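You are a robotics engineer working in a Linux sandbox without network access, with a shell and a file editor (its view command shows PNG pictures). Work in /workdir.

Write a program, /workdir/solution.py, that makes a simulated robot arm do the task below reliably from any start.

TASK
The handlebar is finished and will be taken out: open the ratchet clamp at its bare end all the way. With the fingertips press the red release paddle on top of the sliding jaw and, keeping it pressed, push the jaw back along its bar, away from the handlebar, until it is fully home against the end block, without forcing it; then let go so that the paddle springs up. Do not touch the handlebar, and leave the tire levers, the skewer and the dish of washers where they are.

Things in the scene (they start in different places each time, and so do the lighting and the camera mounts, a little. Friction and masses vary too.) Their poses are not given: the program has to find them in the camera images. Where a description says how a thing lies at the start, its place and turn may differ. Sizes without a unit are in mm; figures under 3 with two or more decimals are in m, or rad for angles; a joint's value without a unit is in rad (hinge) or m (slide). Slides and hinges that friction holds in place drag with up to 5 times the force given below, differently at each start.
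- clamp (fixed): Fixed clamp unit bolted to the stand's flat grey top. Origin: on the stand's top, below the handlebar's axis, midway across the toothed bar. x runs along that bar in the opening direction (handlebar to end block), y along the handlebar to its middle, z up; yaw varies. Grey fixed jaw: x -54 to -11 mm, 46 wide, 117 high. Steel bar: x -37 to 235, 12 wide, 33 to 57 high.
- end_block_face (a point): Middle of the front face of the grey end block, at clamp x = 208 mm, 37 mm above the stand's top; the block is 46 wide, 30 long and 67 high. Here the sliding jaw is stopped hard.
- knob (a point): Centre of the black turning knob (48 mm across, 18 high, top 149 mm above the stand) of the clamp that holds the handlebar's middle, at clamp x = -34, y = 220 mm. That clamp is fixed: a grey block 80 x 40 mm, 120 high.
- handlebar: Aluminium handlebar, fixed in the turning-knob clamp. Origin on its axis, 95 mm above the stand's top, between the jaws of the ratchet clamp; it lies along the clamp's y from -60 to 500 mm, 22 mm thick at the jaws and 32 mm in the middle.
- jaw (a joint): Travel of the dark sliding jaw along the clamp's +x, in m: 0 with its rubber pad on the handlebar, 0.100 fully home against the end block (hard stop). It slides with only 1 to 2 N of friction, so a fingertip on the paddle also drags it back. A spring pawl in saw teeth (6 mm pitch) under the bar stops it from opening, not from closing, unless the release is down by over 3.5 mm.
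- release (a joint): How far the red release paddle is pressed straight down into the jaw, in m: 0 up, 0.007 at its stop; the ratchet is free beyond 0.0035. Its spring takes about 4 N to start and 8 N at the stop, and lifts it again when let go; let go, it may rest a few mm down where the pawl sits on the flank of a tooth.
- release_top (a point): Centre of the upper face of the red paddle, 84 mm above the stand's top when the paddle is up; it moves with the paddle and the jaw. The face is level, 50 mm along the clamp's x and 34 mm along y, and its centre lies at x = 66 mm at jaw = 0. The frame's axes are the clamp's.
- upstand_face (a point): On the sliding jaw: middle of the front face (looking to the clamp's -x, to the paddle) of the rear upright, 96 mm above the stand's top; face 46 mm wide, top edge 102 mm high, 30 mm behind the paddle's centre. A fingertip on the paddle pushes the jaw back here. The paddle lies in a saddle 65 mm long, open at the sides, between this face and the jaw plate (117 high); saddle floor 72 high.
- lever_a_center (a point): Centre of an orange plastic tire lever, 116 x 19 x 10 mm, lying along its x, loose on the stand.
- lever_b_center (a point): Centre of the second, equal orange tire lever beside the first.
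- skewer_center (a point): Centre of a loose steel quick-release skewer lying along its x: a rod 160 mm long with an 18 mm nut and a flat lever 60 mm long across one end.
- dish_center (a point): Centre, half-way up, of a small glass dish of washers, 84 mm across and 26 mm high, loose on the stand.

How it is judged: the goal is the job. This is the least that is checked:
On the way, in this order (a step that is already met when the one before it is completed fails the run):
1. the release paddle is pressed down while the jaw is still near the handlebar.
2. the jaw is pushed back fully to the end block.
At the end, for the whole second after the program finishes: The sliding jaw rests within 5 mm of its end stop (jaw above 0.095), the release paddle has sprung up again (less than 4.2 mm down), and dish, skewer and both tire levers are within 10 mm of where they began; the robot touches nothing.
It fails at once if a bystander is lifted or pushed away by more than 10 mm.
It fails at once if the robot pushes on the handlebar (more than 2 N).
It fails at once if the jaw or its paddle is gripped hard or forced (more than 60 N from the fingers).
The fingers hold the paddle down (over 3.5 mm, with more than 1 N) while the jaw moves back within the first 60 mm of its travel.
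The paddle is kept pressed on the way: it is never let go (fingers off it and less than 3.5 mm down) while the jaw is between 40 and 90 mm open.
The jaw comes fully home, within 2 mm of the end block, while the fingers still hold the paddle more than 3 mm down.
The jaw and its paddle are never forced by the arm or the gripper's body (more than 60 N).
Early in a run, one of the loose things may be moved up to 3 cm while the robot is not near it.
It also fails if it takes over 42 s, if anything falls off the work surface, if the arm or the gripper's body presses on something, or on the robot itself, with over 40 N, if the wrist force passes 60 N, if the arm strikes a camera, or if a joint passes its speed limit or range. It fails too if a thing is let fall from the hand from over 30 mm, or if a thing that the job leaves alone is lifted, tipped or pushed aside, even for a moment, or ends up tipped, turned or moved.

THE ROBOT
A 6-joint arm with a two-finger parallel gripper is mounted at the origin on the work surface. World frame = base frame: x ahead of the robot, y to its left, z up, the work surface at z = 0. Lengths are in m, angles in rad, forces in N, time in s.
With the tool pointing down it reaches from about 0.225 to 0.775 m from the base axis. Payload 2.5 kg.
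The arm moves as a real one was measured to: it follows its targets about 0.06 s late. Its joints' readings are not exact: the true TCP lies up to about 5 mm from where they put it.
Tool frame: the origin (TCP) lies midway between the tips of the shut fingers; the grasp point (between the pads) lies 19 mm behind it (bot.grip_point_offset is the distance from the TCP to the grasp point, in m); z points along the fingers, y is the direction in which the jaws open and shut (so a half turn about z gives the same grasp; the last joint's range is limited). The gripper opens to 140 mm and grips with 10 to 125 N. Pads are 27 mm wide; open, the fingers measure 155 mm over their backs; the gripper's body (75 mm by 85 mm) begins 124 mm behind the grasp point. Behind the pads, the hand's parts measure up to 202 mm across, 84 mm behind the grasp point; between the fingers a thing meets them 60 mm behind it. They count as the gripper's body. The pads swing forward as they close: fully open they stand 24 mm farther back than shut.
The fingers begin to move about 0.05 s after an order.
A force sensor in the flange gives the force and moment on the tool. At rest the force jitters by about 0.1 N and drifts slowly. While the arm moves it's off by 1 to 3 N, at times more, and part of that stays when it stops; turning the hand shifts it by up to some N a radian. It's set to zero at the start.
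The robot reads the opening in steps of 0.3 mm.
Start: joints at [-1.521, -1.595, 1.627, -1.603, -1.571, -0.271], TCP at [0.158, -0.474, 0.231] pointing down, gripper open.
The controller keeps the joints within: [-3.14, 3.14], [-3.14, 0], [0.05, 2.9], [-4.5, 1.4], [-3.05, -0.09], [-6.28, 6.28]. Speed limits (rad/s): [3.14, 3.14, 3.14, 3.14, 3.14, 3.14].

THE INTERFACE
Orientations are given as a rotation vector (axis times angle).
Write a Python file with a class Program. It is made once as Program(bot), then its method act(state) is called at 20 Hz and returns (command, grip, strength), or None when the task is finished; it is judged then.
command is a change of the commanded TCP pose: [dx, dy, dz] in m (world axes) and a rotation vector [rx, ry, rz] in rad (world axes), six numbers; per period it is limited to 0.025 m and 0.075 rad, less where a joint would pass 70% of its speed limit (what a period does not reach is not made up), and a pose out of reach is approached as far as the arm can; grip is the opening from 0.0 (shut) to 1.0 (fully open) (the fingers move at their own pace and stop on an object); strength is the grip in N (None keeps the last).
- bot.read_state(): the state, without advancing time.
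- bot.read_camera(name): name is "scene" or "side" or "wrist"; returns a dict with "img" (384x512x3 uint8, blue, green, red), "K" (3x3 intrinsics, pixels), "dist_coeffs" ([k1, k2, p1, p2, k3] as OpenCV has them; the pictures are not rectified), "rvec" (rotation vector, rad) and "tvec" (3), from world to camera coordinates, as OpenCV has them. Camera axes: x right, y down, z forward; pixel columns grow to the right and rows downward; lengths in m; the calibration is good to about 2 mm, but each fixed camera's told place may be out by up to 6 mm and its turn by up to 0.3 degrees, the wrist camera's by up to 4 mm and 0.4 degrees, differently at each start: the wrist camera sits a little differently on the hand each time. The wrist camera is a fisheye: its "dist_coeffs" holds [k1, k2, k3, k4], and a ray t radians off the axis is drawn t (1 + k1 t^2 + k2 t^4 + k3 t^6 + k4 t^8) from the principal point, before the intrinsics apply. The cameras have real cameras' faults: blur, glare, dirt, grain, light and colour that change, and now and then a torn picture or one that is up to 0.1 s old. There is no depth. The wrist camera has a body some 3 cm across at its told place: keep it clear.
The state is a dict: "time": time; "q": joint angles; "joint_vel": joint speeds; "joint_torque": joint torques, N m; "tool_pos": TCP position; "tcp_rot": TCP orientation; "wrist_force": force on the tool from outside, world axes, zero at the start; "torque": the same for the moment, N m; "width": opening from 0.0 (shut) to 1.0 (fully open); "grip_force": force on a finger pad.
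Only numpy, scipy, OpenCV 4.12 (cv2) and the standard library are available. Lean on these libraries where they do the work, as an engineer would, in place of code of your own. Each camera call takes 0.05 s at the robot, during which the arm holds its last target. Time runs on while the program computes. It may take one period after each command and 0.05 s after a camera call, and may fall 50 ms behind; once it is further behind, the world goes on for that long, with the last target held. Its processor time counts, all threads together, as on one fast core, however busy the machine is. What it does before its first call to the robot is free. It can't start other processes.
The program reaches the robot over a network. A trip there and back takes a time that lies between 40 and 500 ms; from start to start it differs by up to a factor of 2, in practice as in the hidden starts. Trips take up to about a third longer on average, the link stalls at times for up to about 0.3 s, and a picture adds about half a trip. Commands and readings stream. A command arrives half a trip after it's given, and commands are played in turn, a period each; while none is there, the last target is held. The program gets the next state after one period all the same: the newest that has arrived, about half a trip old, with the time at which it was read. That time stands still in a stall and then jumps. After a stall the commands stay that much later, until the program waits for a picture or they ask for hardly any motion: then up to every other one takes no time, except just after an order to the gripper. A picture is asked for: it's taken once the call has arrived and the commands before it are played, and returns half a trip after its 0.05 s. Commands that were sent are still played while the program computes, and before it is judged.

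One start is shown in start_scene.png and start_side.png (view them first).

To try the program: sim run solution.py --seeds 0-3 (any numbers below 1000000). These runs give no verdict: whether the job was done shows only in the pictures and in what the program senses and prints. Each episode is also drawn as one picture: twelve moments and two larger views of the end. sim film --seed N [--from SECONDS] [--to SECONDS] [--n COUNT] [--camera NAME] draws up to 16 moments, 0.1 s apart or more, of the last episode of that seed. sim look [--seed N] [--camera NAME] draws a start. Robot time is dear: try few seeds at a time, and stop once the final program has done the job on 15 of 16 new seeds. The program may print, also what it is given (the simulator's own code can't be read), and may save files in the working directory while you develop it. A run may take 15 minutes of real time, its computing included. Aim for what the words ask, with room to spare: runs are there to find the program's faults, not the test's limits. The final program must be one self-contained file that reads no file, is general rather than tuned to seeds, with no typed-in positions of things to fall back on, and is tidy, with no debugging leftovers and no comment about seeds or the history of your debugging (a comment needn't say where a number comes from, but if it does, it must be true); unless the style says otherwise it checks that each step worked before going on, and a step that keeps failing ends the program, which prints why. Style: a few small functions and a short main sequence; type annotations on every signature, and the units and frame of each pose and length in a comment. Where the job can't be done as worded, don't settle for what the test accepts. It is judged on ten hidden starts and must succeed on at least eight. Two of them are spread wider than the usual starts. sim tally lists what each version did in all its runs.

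View /workdir/start_scene.png

View /workdir/start_side.png

```bash
cd /workdir; ls -la; sim --help; sim run --help; sim look --help; sim film --help; nproc; python3 -V
```

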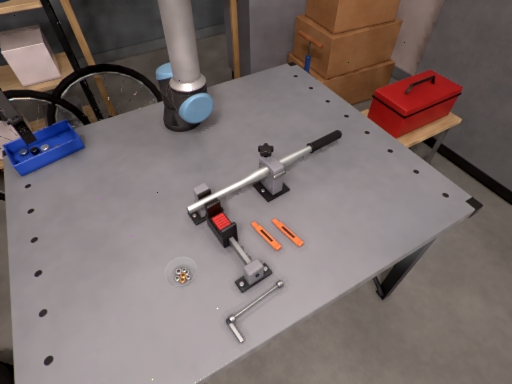

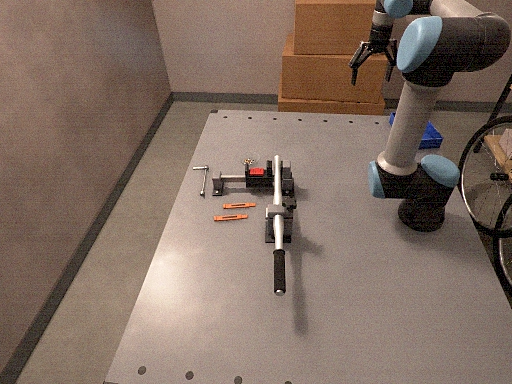

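```text
total 616
drwxr-xr-x  3 agent agent   4096 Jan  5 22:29 .
drwxr-xr-x 23 root  root    4096 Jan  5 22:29 ..
drwxr-xr-x  2 agent agent   4096 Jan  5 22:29 pics
-rw-r--r--  1 agent agent 208031 Jan  1  1970 start_scene.png
-rw-r--r--  1 agent agent 406551 Jan  1  1970 start_side.png
usage: sim [-h] {run,look,film,tally} ...

positional arguments:
  {run,look,film,tally}

options:
  -h, --help            show this help message and exit
usage: sim run [-h] [--seeds SEEDS] [--film] program

positional arguments:
  program

options:
  -h, --help     show this help message and exit
  --seeds SEEDS
  --film
usage: sim look [-h] [--seed SEED] [--camera CAMERA]

options:
  -h, --help       show this help message and exit
  --seed SEED
  --camera CAMERA
usage: sim film [-h] [--seed SEED] [--from START] [--to STOP] [--n N]
                [--camera CAMERA]

options:
  -h, --help       show this help message and exit
  --seed SEED
  --from START
  --to STOP
  --n N
  --camera CAMERA
4
Python 3.13.15
```

```bash
cd /workdir; for s in 1 2 3 4 5 6; do sim look --seed $s --camera scene; sim look --seed $s --camera side; done; sim look --seed 1 --camera wrist; ls pics; sim tally
```

```text
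picture: /workdir/pics/look_1.png
picture: /workdir/pics/look_2.png
picture: /workdir/pics/look_3.png
picture: /workdir/pics/look_4.png
picture: /workdir/pics/look_5.png
picture: /workdir/pics/look_6.png
picture: /workdir/pics/look_7.png
picture: /workdir/pics/look_8.png
picture: /workdir/pics/look_9.png
picture: /workdir/pics/look_10.png
picture: /workdir/pics/look_11.png
picture: /workdir/pics/look_12.png
picture: /workdir/pics/look_13.png
look_1.png
look_10.png
look_11.png
look_12.png
look_13.png
look_2.png
look_3.png
look_4.png
look_5.png
look_6.png
look_7.png
look_8.png
look_9.png
no runs yet
```

```bash
cd /workdir; python3 -c "
import cv2,numpy as np
im=[cv2.imread(f'pics/look_{i}.png') for i in range(1,13)]
print(im[0].shape)
cv2.imwrite('m.png',np.vstack([np.hstack(im[i:i+4]) for i in (0,4,8)]))"
```

View /workdir/m.png

View /workdir/pics/look_13.png

```text
(384, 512, 3)
```

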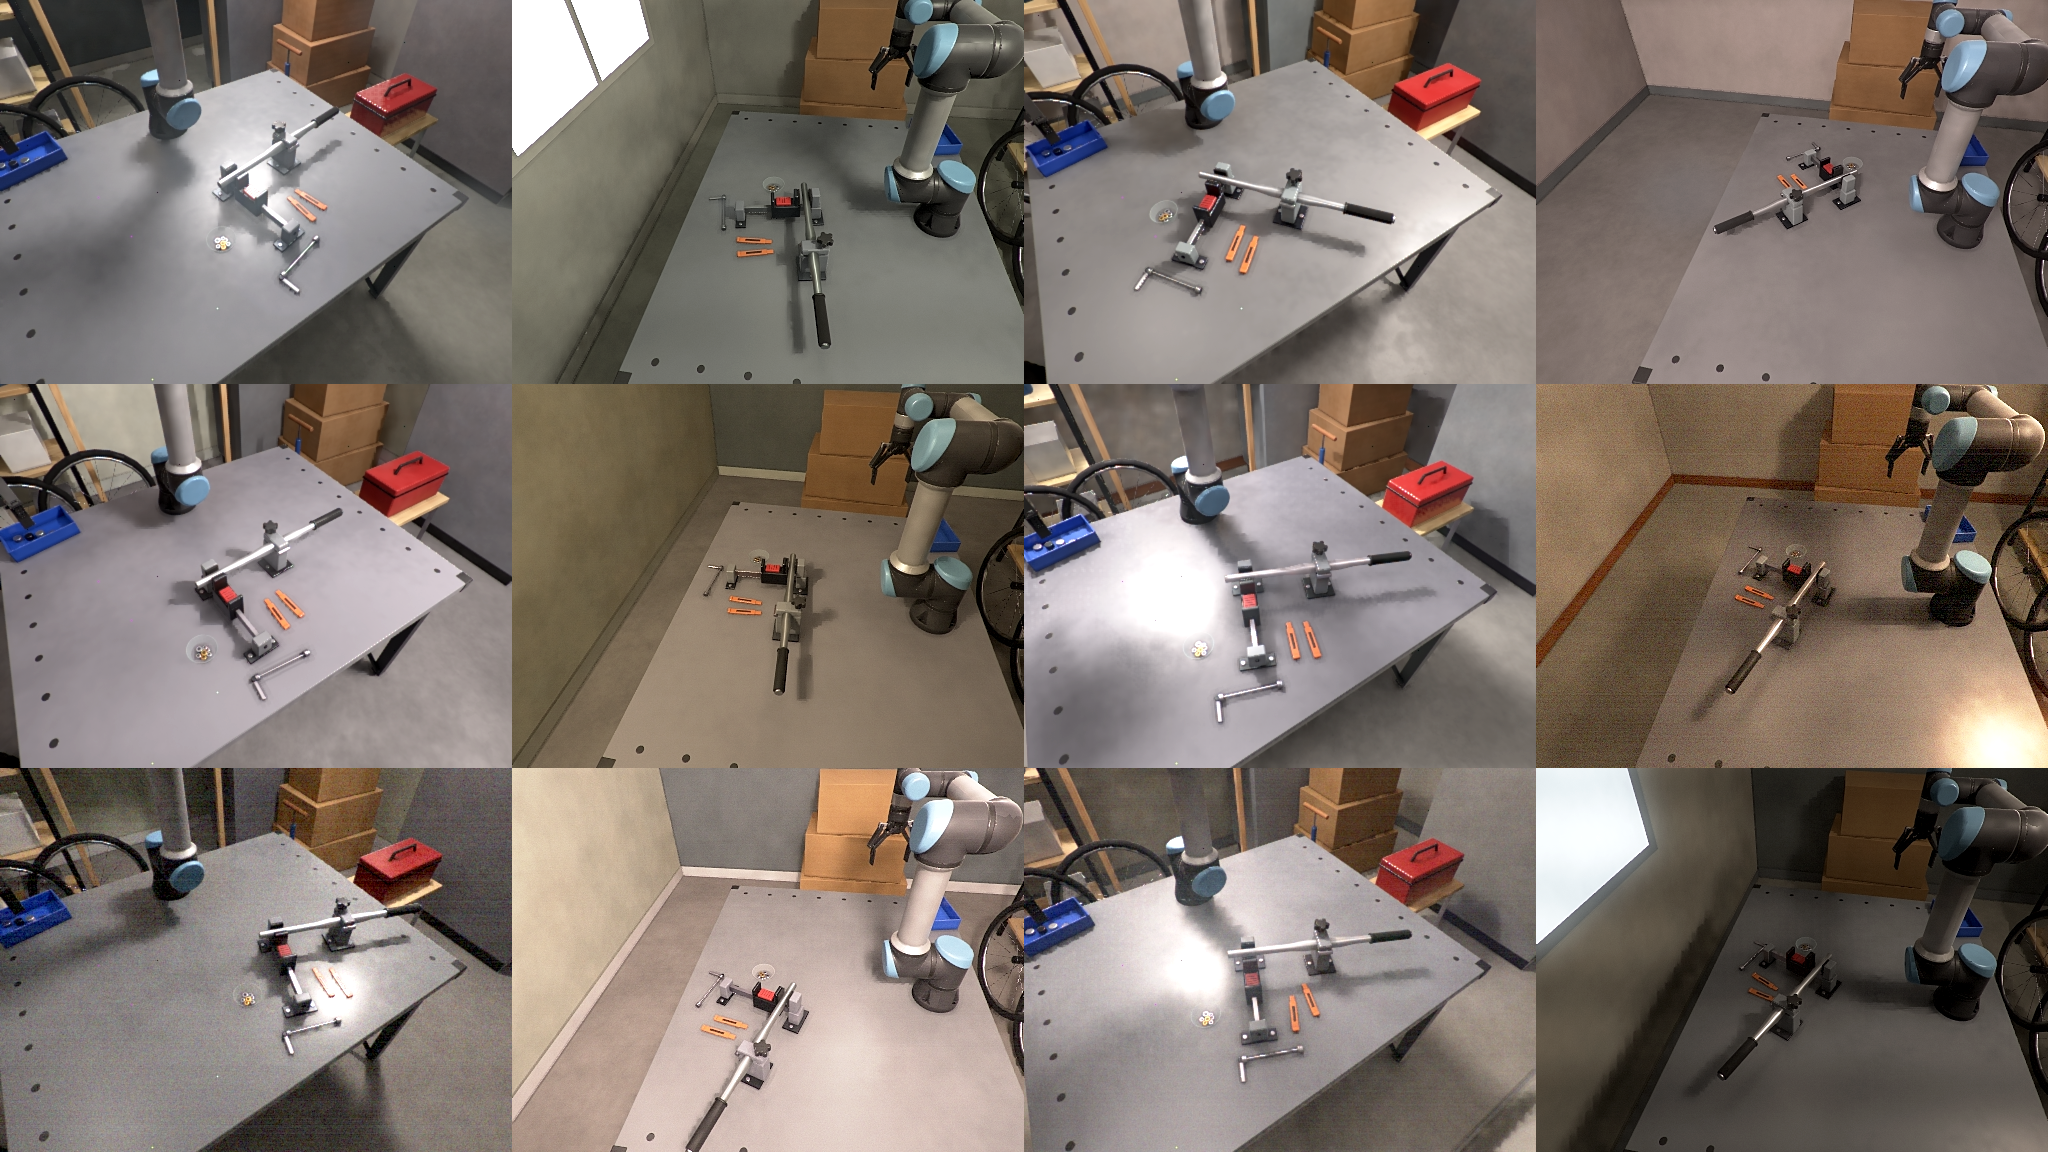

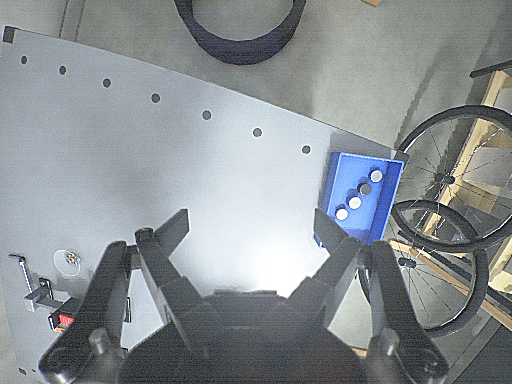

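```bash
cd /workdir; mkdir -p data; cat > probe0.py <<'E'
import pickle, time, numpy as np
class Program:
    def __init__(s,bot): s.bot=bot
    def act(s,st):
        d={'state':st}
        for n in ('scene','side','wrist'):
            d[n]=s.bot.read_camera(n); print(n,s.bot.read_state()['time'])
        print(st)
        pickle.dump(d,open(f'data/p0_{int(d["scene"]["img"].sum())}.pkl','wb'))
        print(int(d["scene"]["img"].sum()))
        return None
E
sim run probe0.py --seeds 1-8; ls data pics
python3 -c "
import pickle,glob,cv2,numpy as np
from scipy.spatial.transform import Rotation as R
np.set_printoptions(precision=4,suppress=True)
for f in glob.glob('data/p0*')[:3]:
  d=pickle.load(open(f,'rb'))
  for n in ('scene','side','wrist'):
    c=d[n];r=R.from_rotvec(c['rvec']).as_matrix();p=-r.T@c['tvec'];print(n,np.ravel(c['K']),c['dist_coeffs'],p)
  T=R.from_rotvec(d['state']['tcp_rot']).as_matrix();print(T,T.T@(p-d['state']['tool_pos']),T.T@r.T)
"
```

```text
seed 1: ran (1.76 s)
  peaks (forces smoothed over 0.04 s; joint_speed as a share of its limit): {'wrist_N': 0.03, 'joint_speed': 0.0}
  printed:
    scene 0.1083
    side 0.2667
    wrist 0.4333
    {'time': 0.0, 'q': array([-1.5213  , -1.5945  ,  1.6272  , -1.6035  , -1.5708  , -0.271296]), 'joint_vel': array([-0.00041026,  0.00055505, -0.00278011, -0.00031432,  0.00479566,
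            0.00301292]), 'joint_torque': array([  0.04869167, -22.66490723, -23.66643264,  -2.67336548,
             0.05844633,   0.04418884]), 'tool_pos': array([ 0.1576682 , -0.47449889,  0.23119886]), 'tcp_rot': array([ 2.54770792e+00, -1.83813937e+00, -9.03066363e-07]), 'wrist_force': array([0., 0., 0.]), 'torque': array([0.00924432, 0.00616253, 0.00348336]), 'grip_force': 0.0, 'width': 1.0001}
    66127957
seed 2: ran (1.82 s)
  peaks (forces smoothed over 0.04 s; joint_speed as a share of its limit): {'wrist_N': 0.03, 'joint_speed': 0.0}
  printed:
    scene 0.225
    side 0.3667
    wrist 0.4917
    {'time': 0.0, 'q': array([-1.521288, -1.5945  ,  1.6272  , -1.6035  , -1.5708  , -0.271296]), 'joint_vel': array([-0.00087309, -0.00176216,  0.00274932,  0.00117922,  0.00299732,
           -0.00295444]), 'joint_torque': array([ 3.85497469e-02, -2.27068272e+01, -2.36918284e+01, -2.68137602e+00,
            1.02099384e-02, -3.43536615e-02]), 'tool_pos': array([ 0.15767389, -0.474497  ,  0.23119886]), 'tcp_rot': array([ 2.54771894e+00, -1.83812408e+00, -9.03017705e-07]), 'wrist_force': array([0., 0., 0.]), 'torque': array([-0.00014191,  0.001343  ,  0.00101275]), 'grip_force': 0.0, 'width': 1.0001}
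    76042638
seed 3: ran (1.82 s)
  peaks (forces smoothed over 0.04 s; joint_speed as a share of its limit): {'wrist_N': 0.03, 'joint_speed': 0.0}
  printed:
    scene 0.1333
    side 0.3
    wrist 0.4833
    {'time': 0.0, 'q': array([-1.5213  , -1.5945  ,  1.6272  , -1.6035  , -1.570788, -0.271296]), 'joint_vel': array([-1.48429767e-03,  1.75516490e-03,  7.95347626e-04,  1.91801276e-03,
            1.52884996e-05, -2.08287510e-03]), 'joint_torque': array([-1.25334568e-03, -2.27772568e+01, -2.37025422e+01, -2.62802246e+00,
            3.26512763e-02, -6.91705656e-03]), 'tool_pos': array([ 0.15767232, -0.47449868,  0.23119886]), 'tcp_rot': array([-2.54771021e+00,  1.83814103e+00, -1.38188086e-05]), 'wrist_force': array([0., 0., 0.]), 'torque': array([-0.00727754,  0.00113986,  0.00554785]), 'grip_force': 0.0, 'width': 1.0001}
    78572130
seed 4: ran (1.74 s)
  peaks (forces smoothed over 0.04 s; joint_speed as a share of its limit): {'wrist_N': 0.03, 'joint_speed': 0.0}
  printed:
    scene 0.1167
    side 0.2667
    wrist 0.4
    {'time': 0.0, 'q': array([-1.5213  , -1.5945  ,  1.6272  , -1.6035  , -1.5708  , -0.271296]), 'joint_vel': array([-0.00010529,  0.00077966, -0.00066647, -0.00181651, -0.00096452,
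            0.0006574 ]), 'joint_torque': array([  0.03025609, -22.74372577, -23.70275526,  -2.66251697,
            -0.03232031,  -0.02612111]), 'tool_pos': array([ 0.1576682 , -0.47449889,  0.23119886]), 'tcp_rot': array([ 2.54770792e+00, -1.83813937e+00, -9.03066363e-07]), 'wrist_force': array([0., 0., 0.]), 'torque': array([ 0.00129098, -0.00241456,  0.01129896]), 'grip_force': 0.0, 'width': 1.0001}
    80847312
seed 5: ran (2.05 s)
  peaks (forces smoothed over 0.04 s; joint_speed as a share of its limit): {'wrist_N': 0.03, 'joint_speed': 0.0}
  printed:
    scene 0.1167
    side 0.4917
    wrist 0.7
    {'time': 0.0, 'q': array([-1.5213  , -1.5945  ,  1.6272  , -1.603512, -1.5708  , -0.271308]), 'joint_vel': array([ 0.00130883,  0.00381772, -0.00142022, -0.0034724 ,  0.00189233,
           -0.00028379]), 'joint_torque': array([ 3.49601000e-02, -2.28308866e+01, -2.37503884e+01, -2.64059783e+00,
           -4.50841972e-02,  2.20432504e-02]), 'tool_pos': array([ 0.1576684 , -0.47450301,  0.23120006]), 'tcp_rot': array([ 2.54771134e+00, -1.83811860e+00,  1.08683977e-05]), 'wrist_force': array([0., 0., 0.]), 'torque': array([-0.01087402, -0.00382451, -0.00092771]), 'grip_force': 0.0, 'width': 1.0001}
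    65773688
seed 6: ran (1.91 s)
  peaks (forces smoothed over 0.04 s; joint_speed as a share of its limit): {'wrist_N': 0.03, 'joint_speed': 0.0}
  printed:
    scene 0.15
    side 0.375
    wrist 0.5667
    {'time': 0.0, 'q': array([-1.521312, -1.5945  ,  1.6272  , -1.6035  , -1.570812, -0.271296]), 'joint_vel': array([-0.00170603,  0.00310065,  0.0006626 , -0.00210955, -0.00044053,
            0.00093429]), 'joint_torque': array([ 1.54681298e-02, -2.27487452e+01, -2.36949749e+01, -2.61795067e+00,
            5.57231316e-02,  2.11681031e-02]), 'tool_pos': array([ 0.15765838, -0.47450098,  0.23119886]), 'tcp_rot': array([ 2.54769081e+00, -1.83815027e+00, -1.56250109e-05]), 'wrist_force': array([0., 0., 0.]), 'torque': array([ 0.00134497, -0.00727707,  0.0050178 ]), 'grip_force': 0.0, 'width': 1.0001}
    75840545
seed 7: ran (1.92 s)
  peaks (forces smoothed over 0.04 s; joint_speed as a share of its limit): {'wrist_N': 0.03, 'joint_speed': 0.0}
  printed:
    scene 0.1417
    side 0.3667
    wrist 0.5667
    {'time': 0.0, 'q': array([-1.5213  , -1.5945  ,  1.6272  , -1.603512, -1.5708  , -0.271308]), 'joint_vel': array([-1.17963682e-03,  4.09982810e-05,  5.85281354e-04,  1.74383775e-04,
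            3.82592645e-03, -2.37076287e-03]), 'joint_torque': array([  0.02902124, -22.69512729, -23.73352088,  -2.57259732,
            -0.02622964,  -0.0662333 ]), 'tool_pos': array([ 0.1576684 , -0.47450301,  0.23120006]), 'tcp_rot': array([ 2.54771134e+00, -1.83811860e+00,  1.08683977e-05]), 'wrist_force': array([0., 0., 0.]), 'torque': array([ 0.00857547, -0.00298905, -0.00791777]), 'grip_force': 0.0, 'width': 1.0001}
    65409345
seed 8: ran (1.8 s)
  peaks (forces smoothed over 0.04 s; joint_speed as a share of its limit): {'wrist_N': 0.03, 'joint_speed': 0.0}
  printed:
    scene 0.1333
    side 0.2917
    wrist 0.4667
    {'time': 0.0, 'q': array([-1.5213  , -1.5945  ,  1.627188, -1.6035  , -1.570788, -0.271296]), 'joint_vel': array([-0.00098244,  0.0011032 ,  0.00056531, -0.00010938,  0.00082306,
            0.00067999]), 'joint_torque': array([ 2.18733205e-02, -2.27869896e+01, -2.37730984e+01, -2.57404184e+00,
           -3.82103630e-02, -1.68128232e-02]), 'tool_pos': array([ 0.15767253, -0.47450296,  0.23120476]), 'tcp_rot': array([ 2.54770639e+00, -1.83813827e+00,  2.55904143e-05]), 'wrist_force': array([0., 0., 0.]), 'torque': array([-0.00815204,  0.00285502,  0.00173113]), 'grip_force': 0.0, 'width': 1.0001}
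    89968607
8 run
data:
p0_65409345.pkl
p0_65773688.pkl
p0_66127957.pkl
p0_75840545.pkl
p0_76042638.pkl
p0_78572130.pkl
p0_80847312.pkl
p0_89968607.pkl

pics:
look_1.png
look_10.png
look_11.png
look_12.png
look_13.png
look_2.png
look_3.png
look_4.png
look_5.png
look_6.png
look_7.png
look_8.png
look_9.png
scene [313.136   0.    255.148   0.    312.776 190.724   0.      0.      1.   ] [-0.0547  0.0615  0.0004  0.0008 -0.0205] [ 1.0215 -0.2842  0.7398]
side [345.12     0.     263.2173   0.     344.7467 191.98     0.       0.
   1.    ] [-0.0546  0.0641  0.0003 -0.     -0.0207] [0.4099 0.8415 0.9058]
wrist [189.64   0.   255.5    0.   190.08 191.5    0.     0.     1.  ] [0.3497 0.0012 0.     0.    ] [ 0.1801 -0.5484  0.4558]
[[ 0.3153 -0.949  -0.    ]
 [-0.949  -0.3153 -0.    ]
 [ 0.      0.     -1.    ]] [ 0.0772  0.0021 -0.2246] [[ 0.0002 -0.9724 -0.2332]
 [ 1.      0.0003 -0.0003]
 [ 0.0004 -0.2332  0.9724]]
scene [313.136   0.    255.148   0.    312.776 190.724   0.      0.      1.   ] [-0.0547  0.0615  0.0004  0.0008 -0.0205] [ 1.03   -0.2884  0.7405]
side [345.12     0.     263.2173   0.     344.7467 191.98     0.       0.
   1.    ] [-0.0546  0.0641  0.0003 -0.     -0.0207] [0.4279 0.8601 0.8998]
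wrist [189.64   0.   255.5    0.   190.08 191.5    0.     0.     1.  ] [0.3497 0.0012 0.     0.    ] [ 0.1801 -0.5484  0.4558]
[[ 0.3153 -0.949  -0.    ]
 [-0.949  -0.3153 -0.    ]
 [ 0.      0.     -1.    ]] [ 0.0772  0.0021 -0.2246] [[ 0.0002 -0.9724 -0.2332]
 [ 1.      0.0003 -0.0003]
 [ 0.0004 -0.2332  0.9724]]
scene [313.136   0.    255.148   0.    312.776 190.724   0.      0.      1.   ] [-0.0547  0.0615  0.0004  0.0008 -0.0205] [ 1.0336 -0.2792  0.7647]
side [345.12     0.     263.2173   0.     344.7467 191.98     0.       0.
   1.    ] [-0.0546  0.0641  0.0003 -0.     -0.0207] [0.4109 0.8568 0.9052]
wrist [189.64   0.   255.5    0.   190.08 191.5    0.     0.     1.  ] [0.3497 0.0012 0.     0.    ] [ 0.1801 -0.5484  0.4558]
[[ 0.3153 -0.949  -0.    ]
 [-0.949  -0.3153 -0.    ]
 [ 0.      0.     -1.    ]] [ 0.0772  0.0021 -0.2246] [[ 0.0002 -0.9724 -0.2332]
 [ 1.      0.0003 -0.0003]
 [ 0.0004 -0.2332  0.9724]]
```

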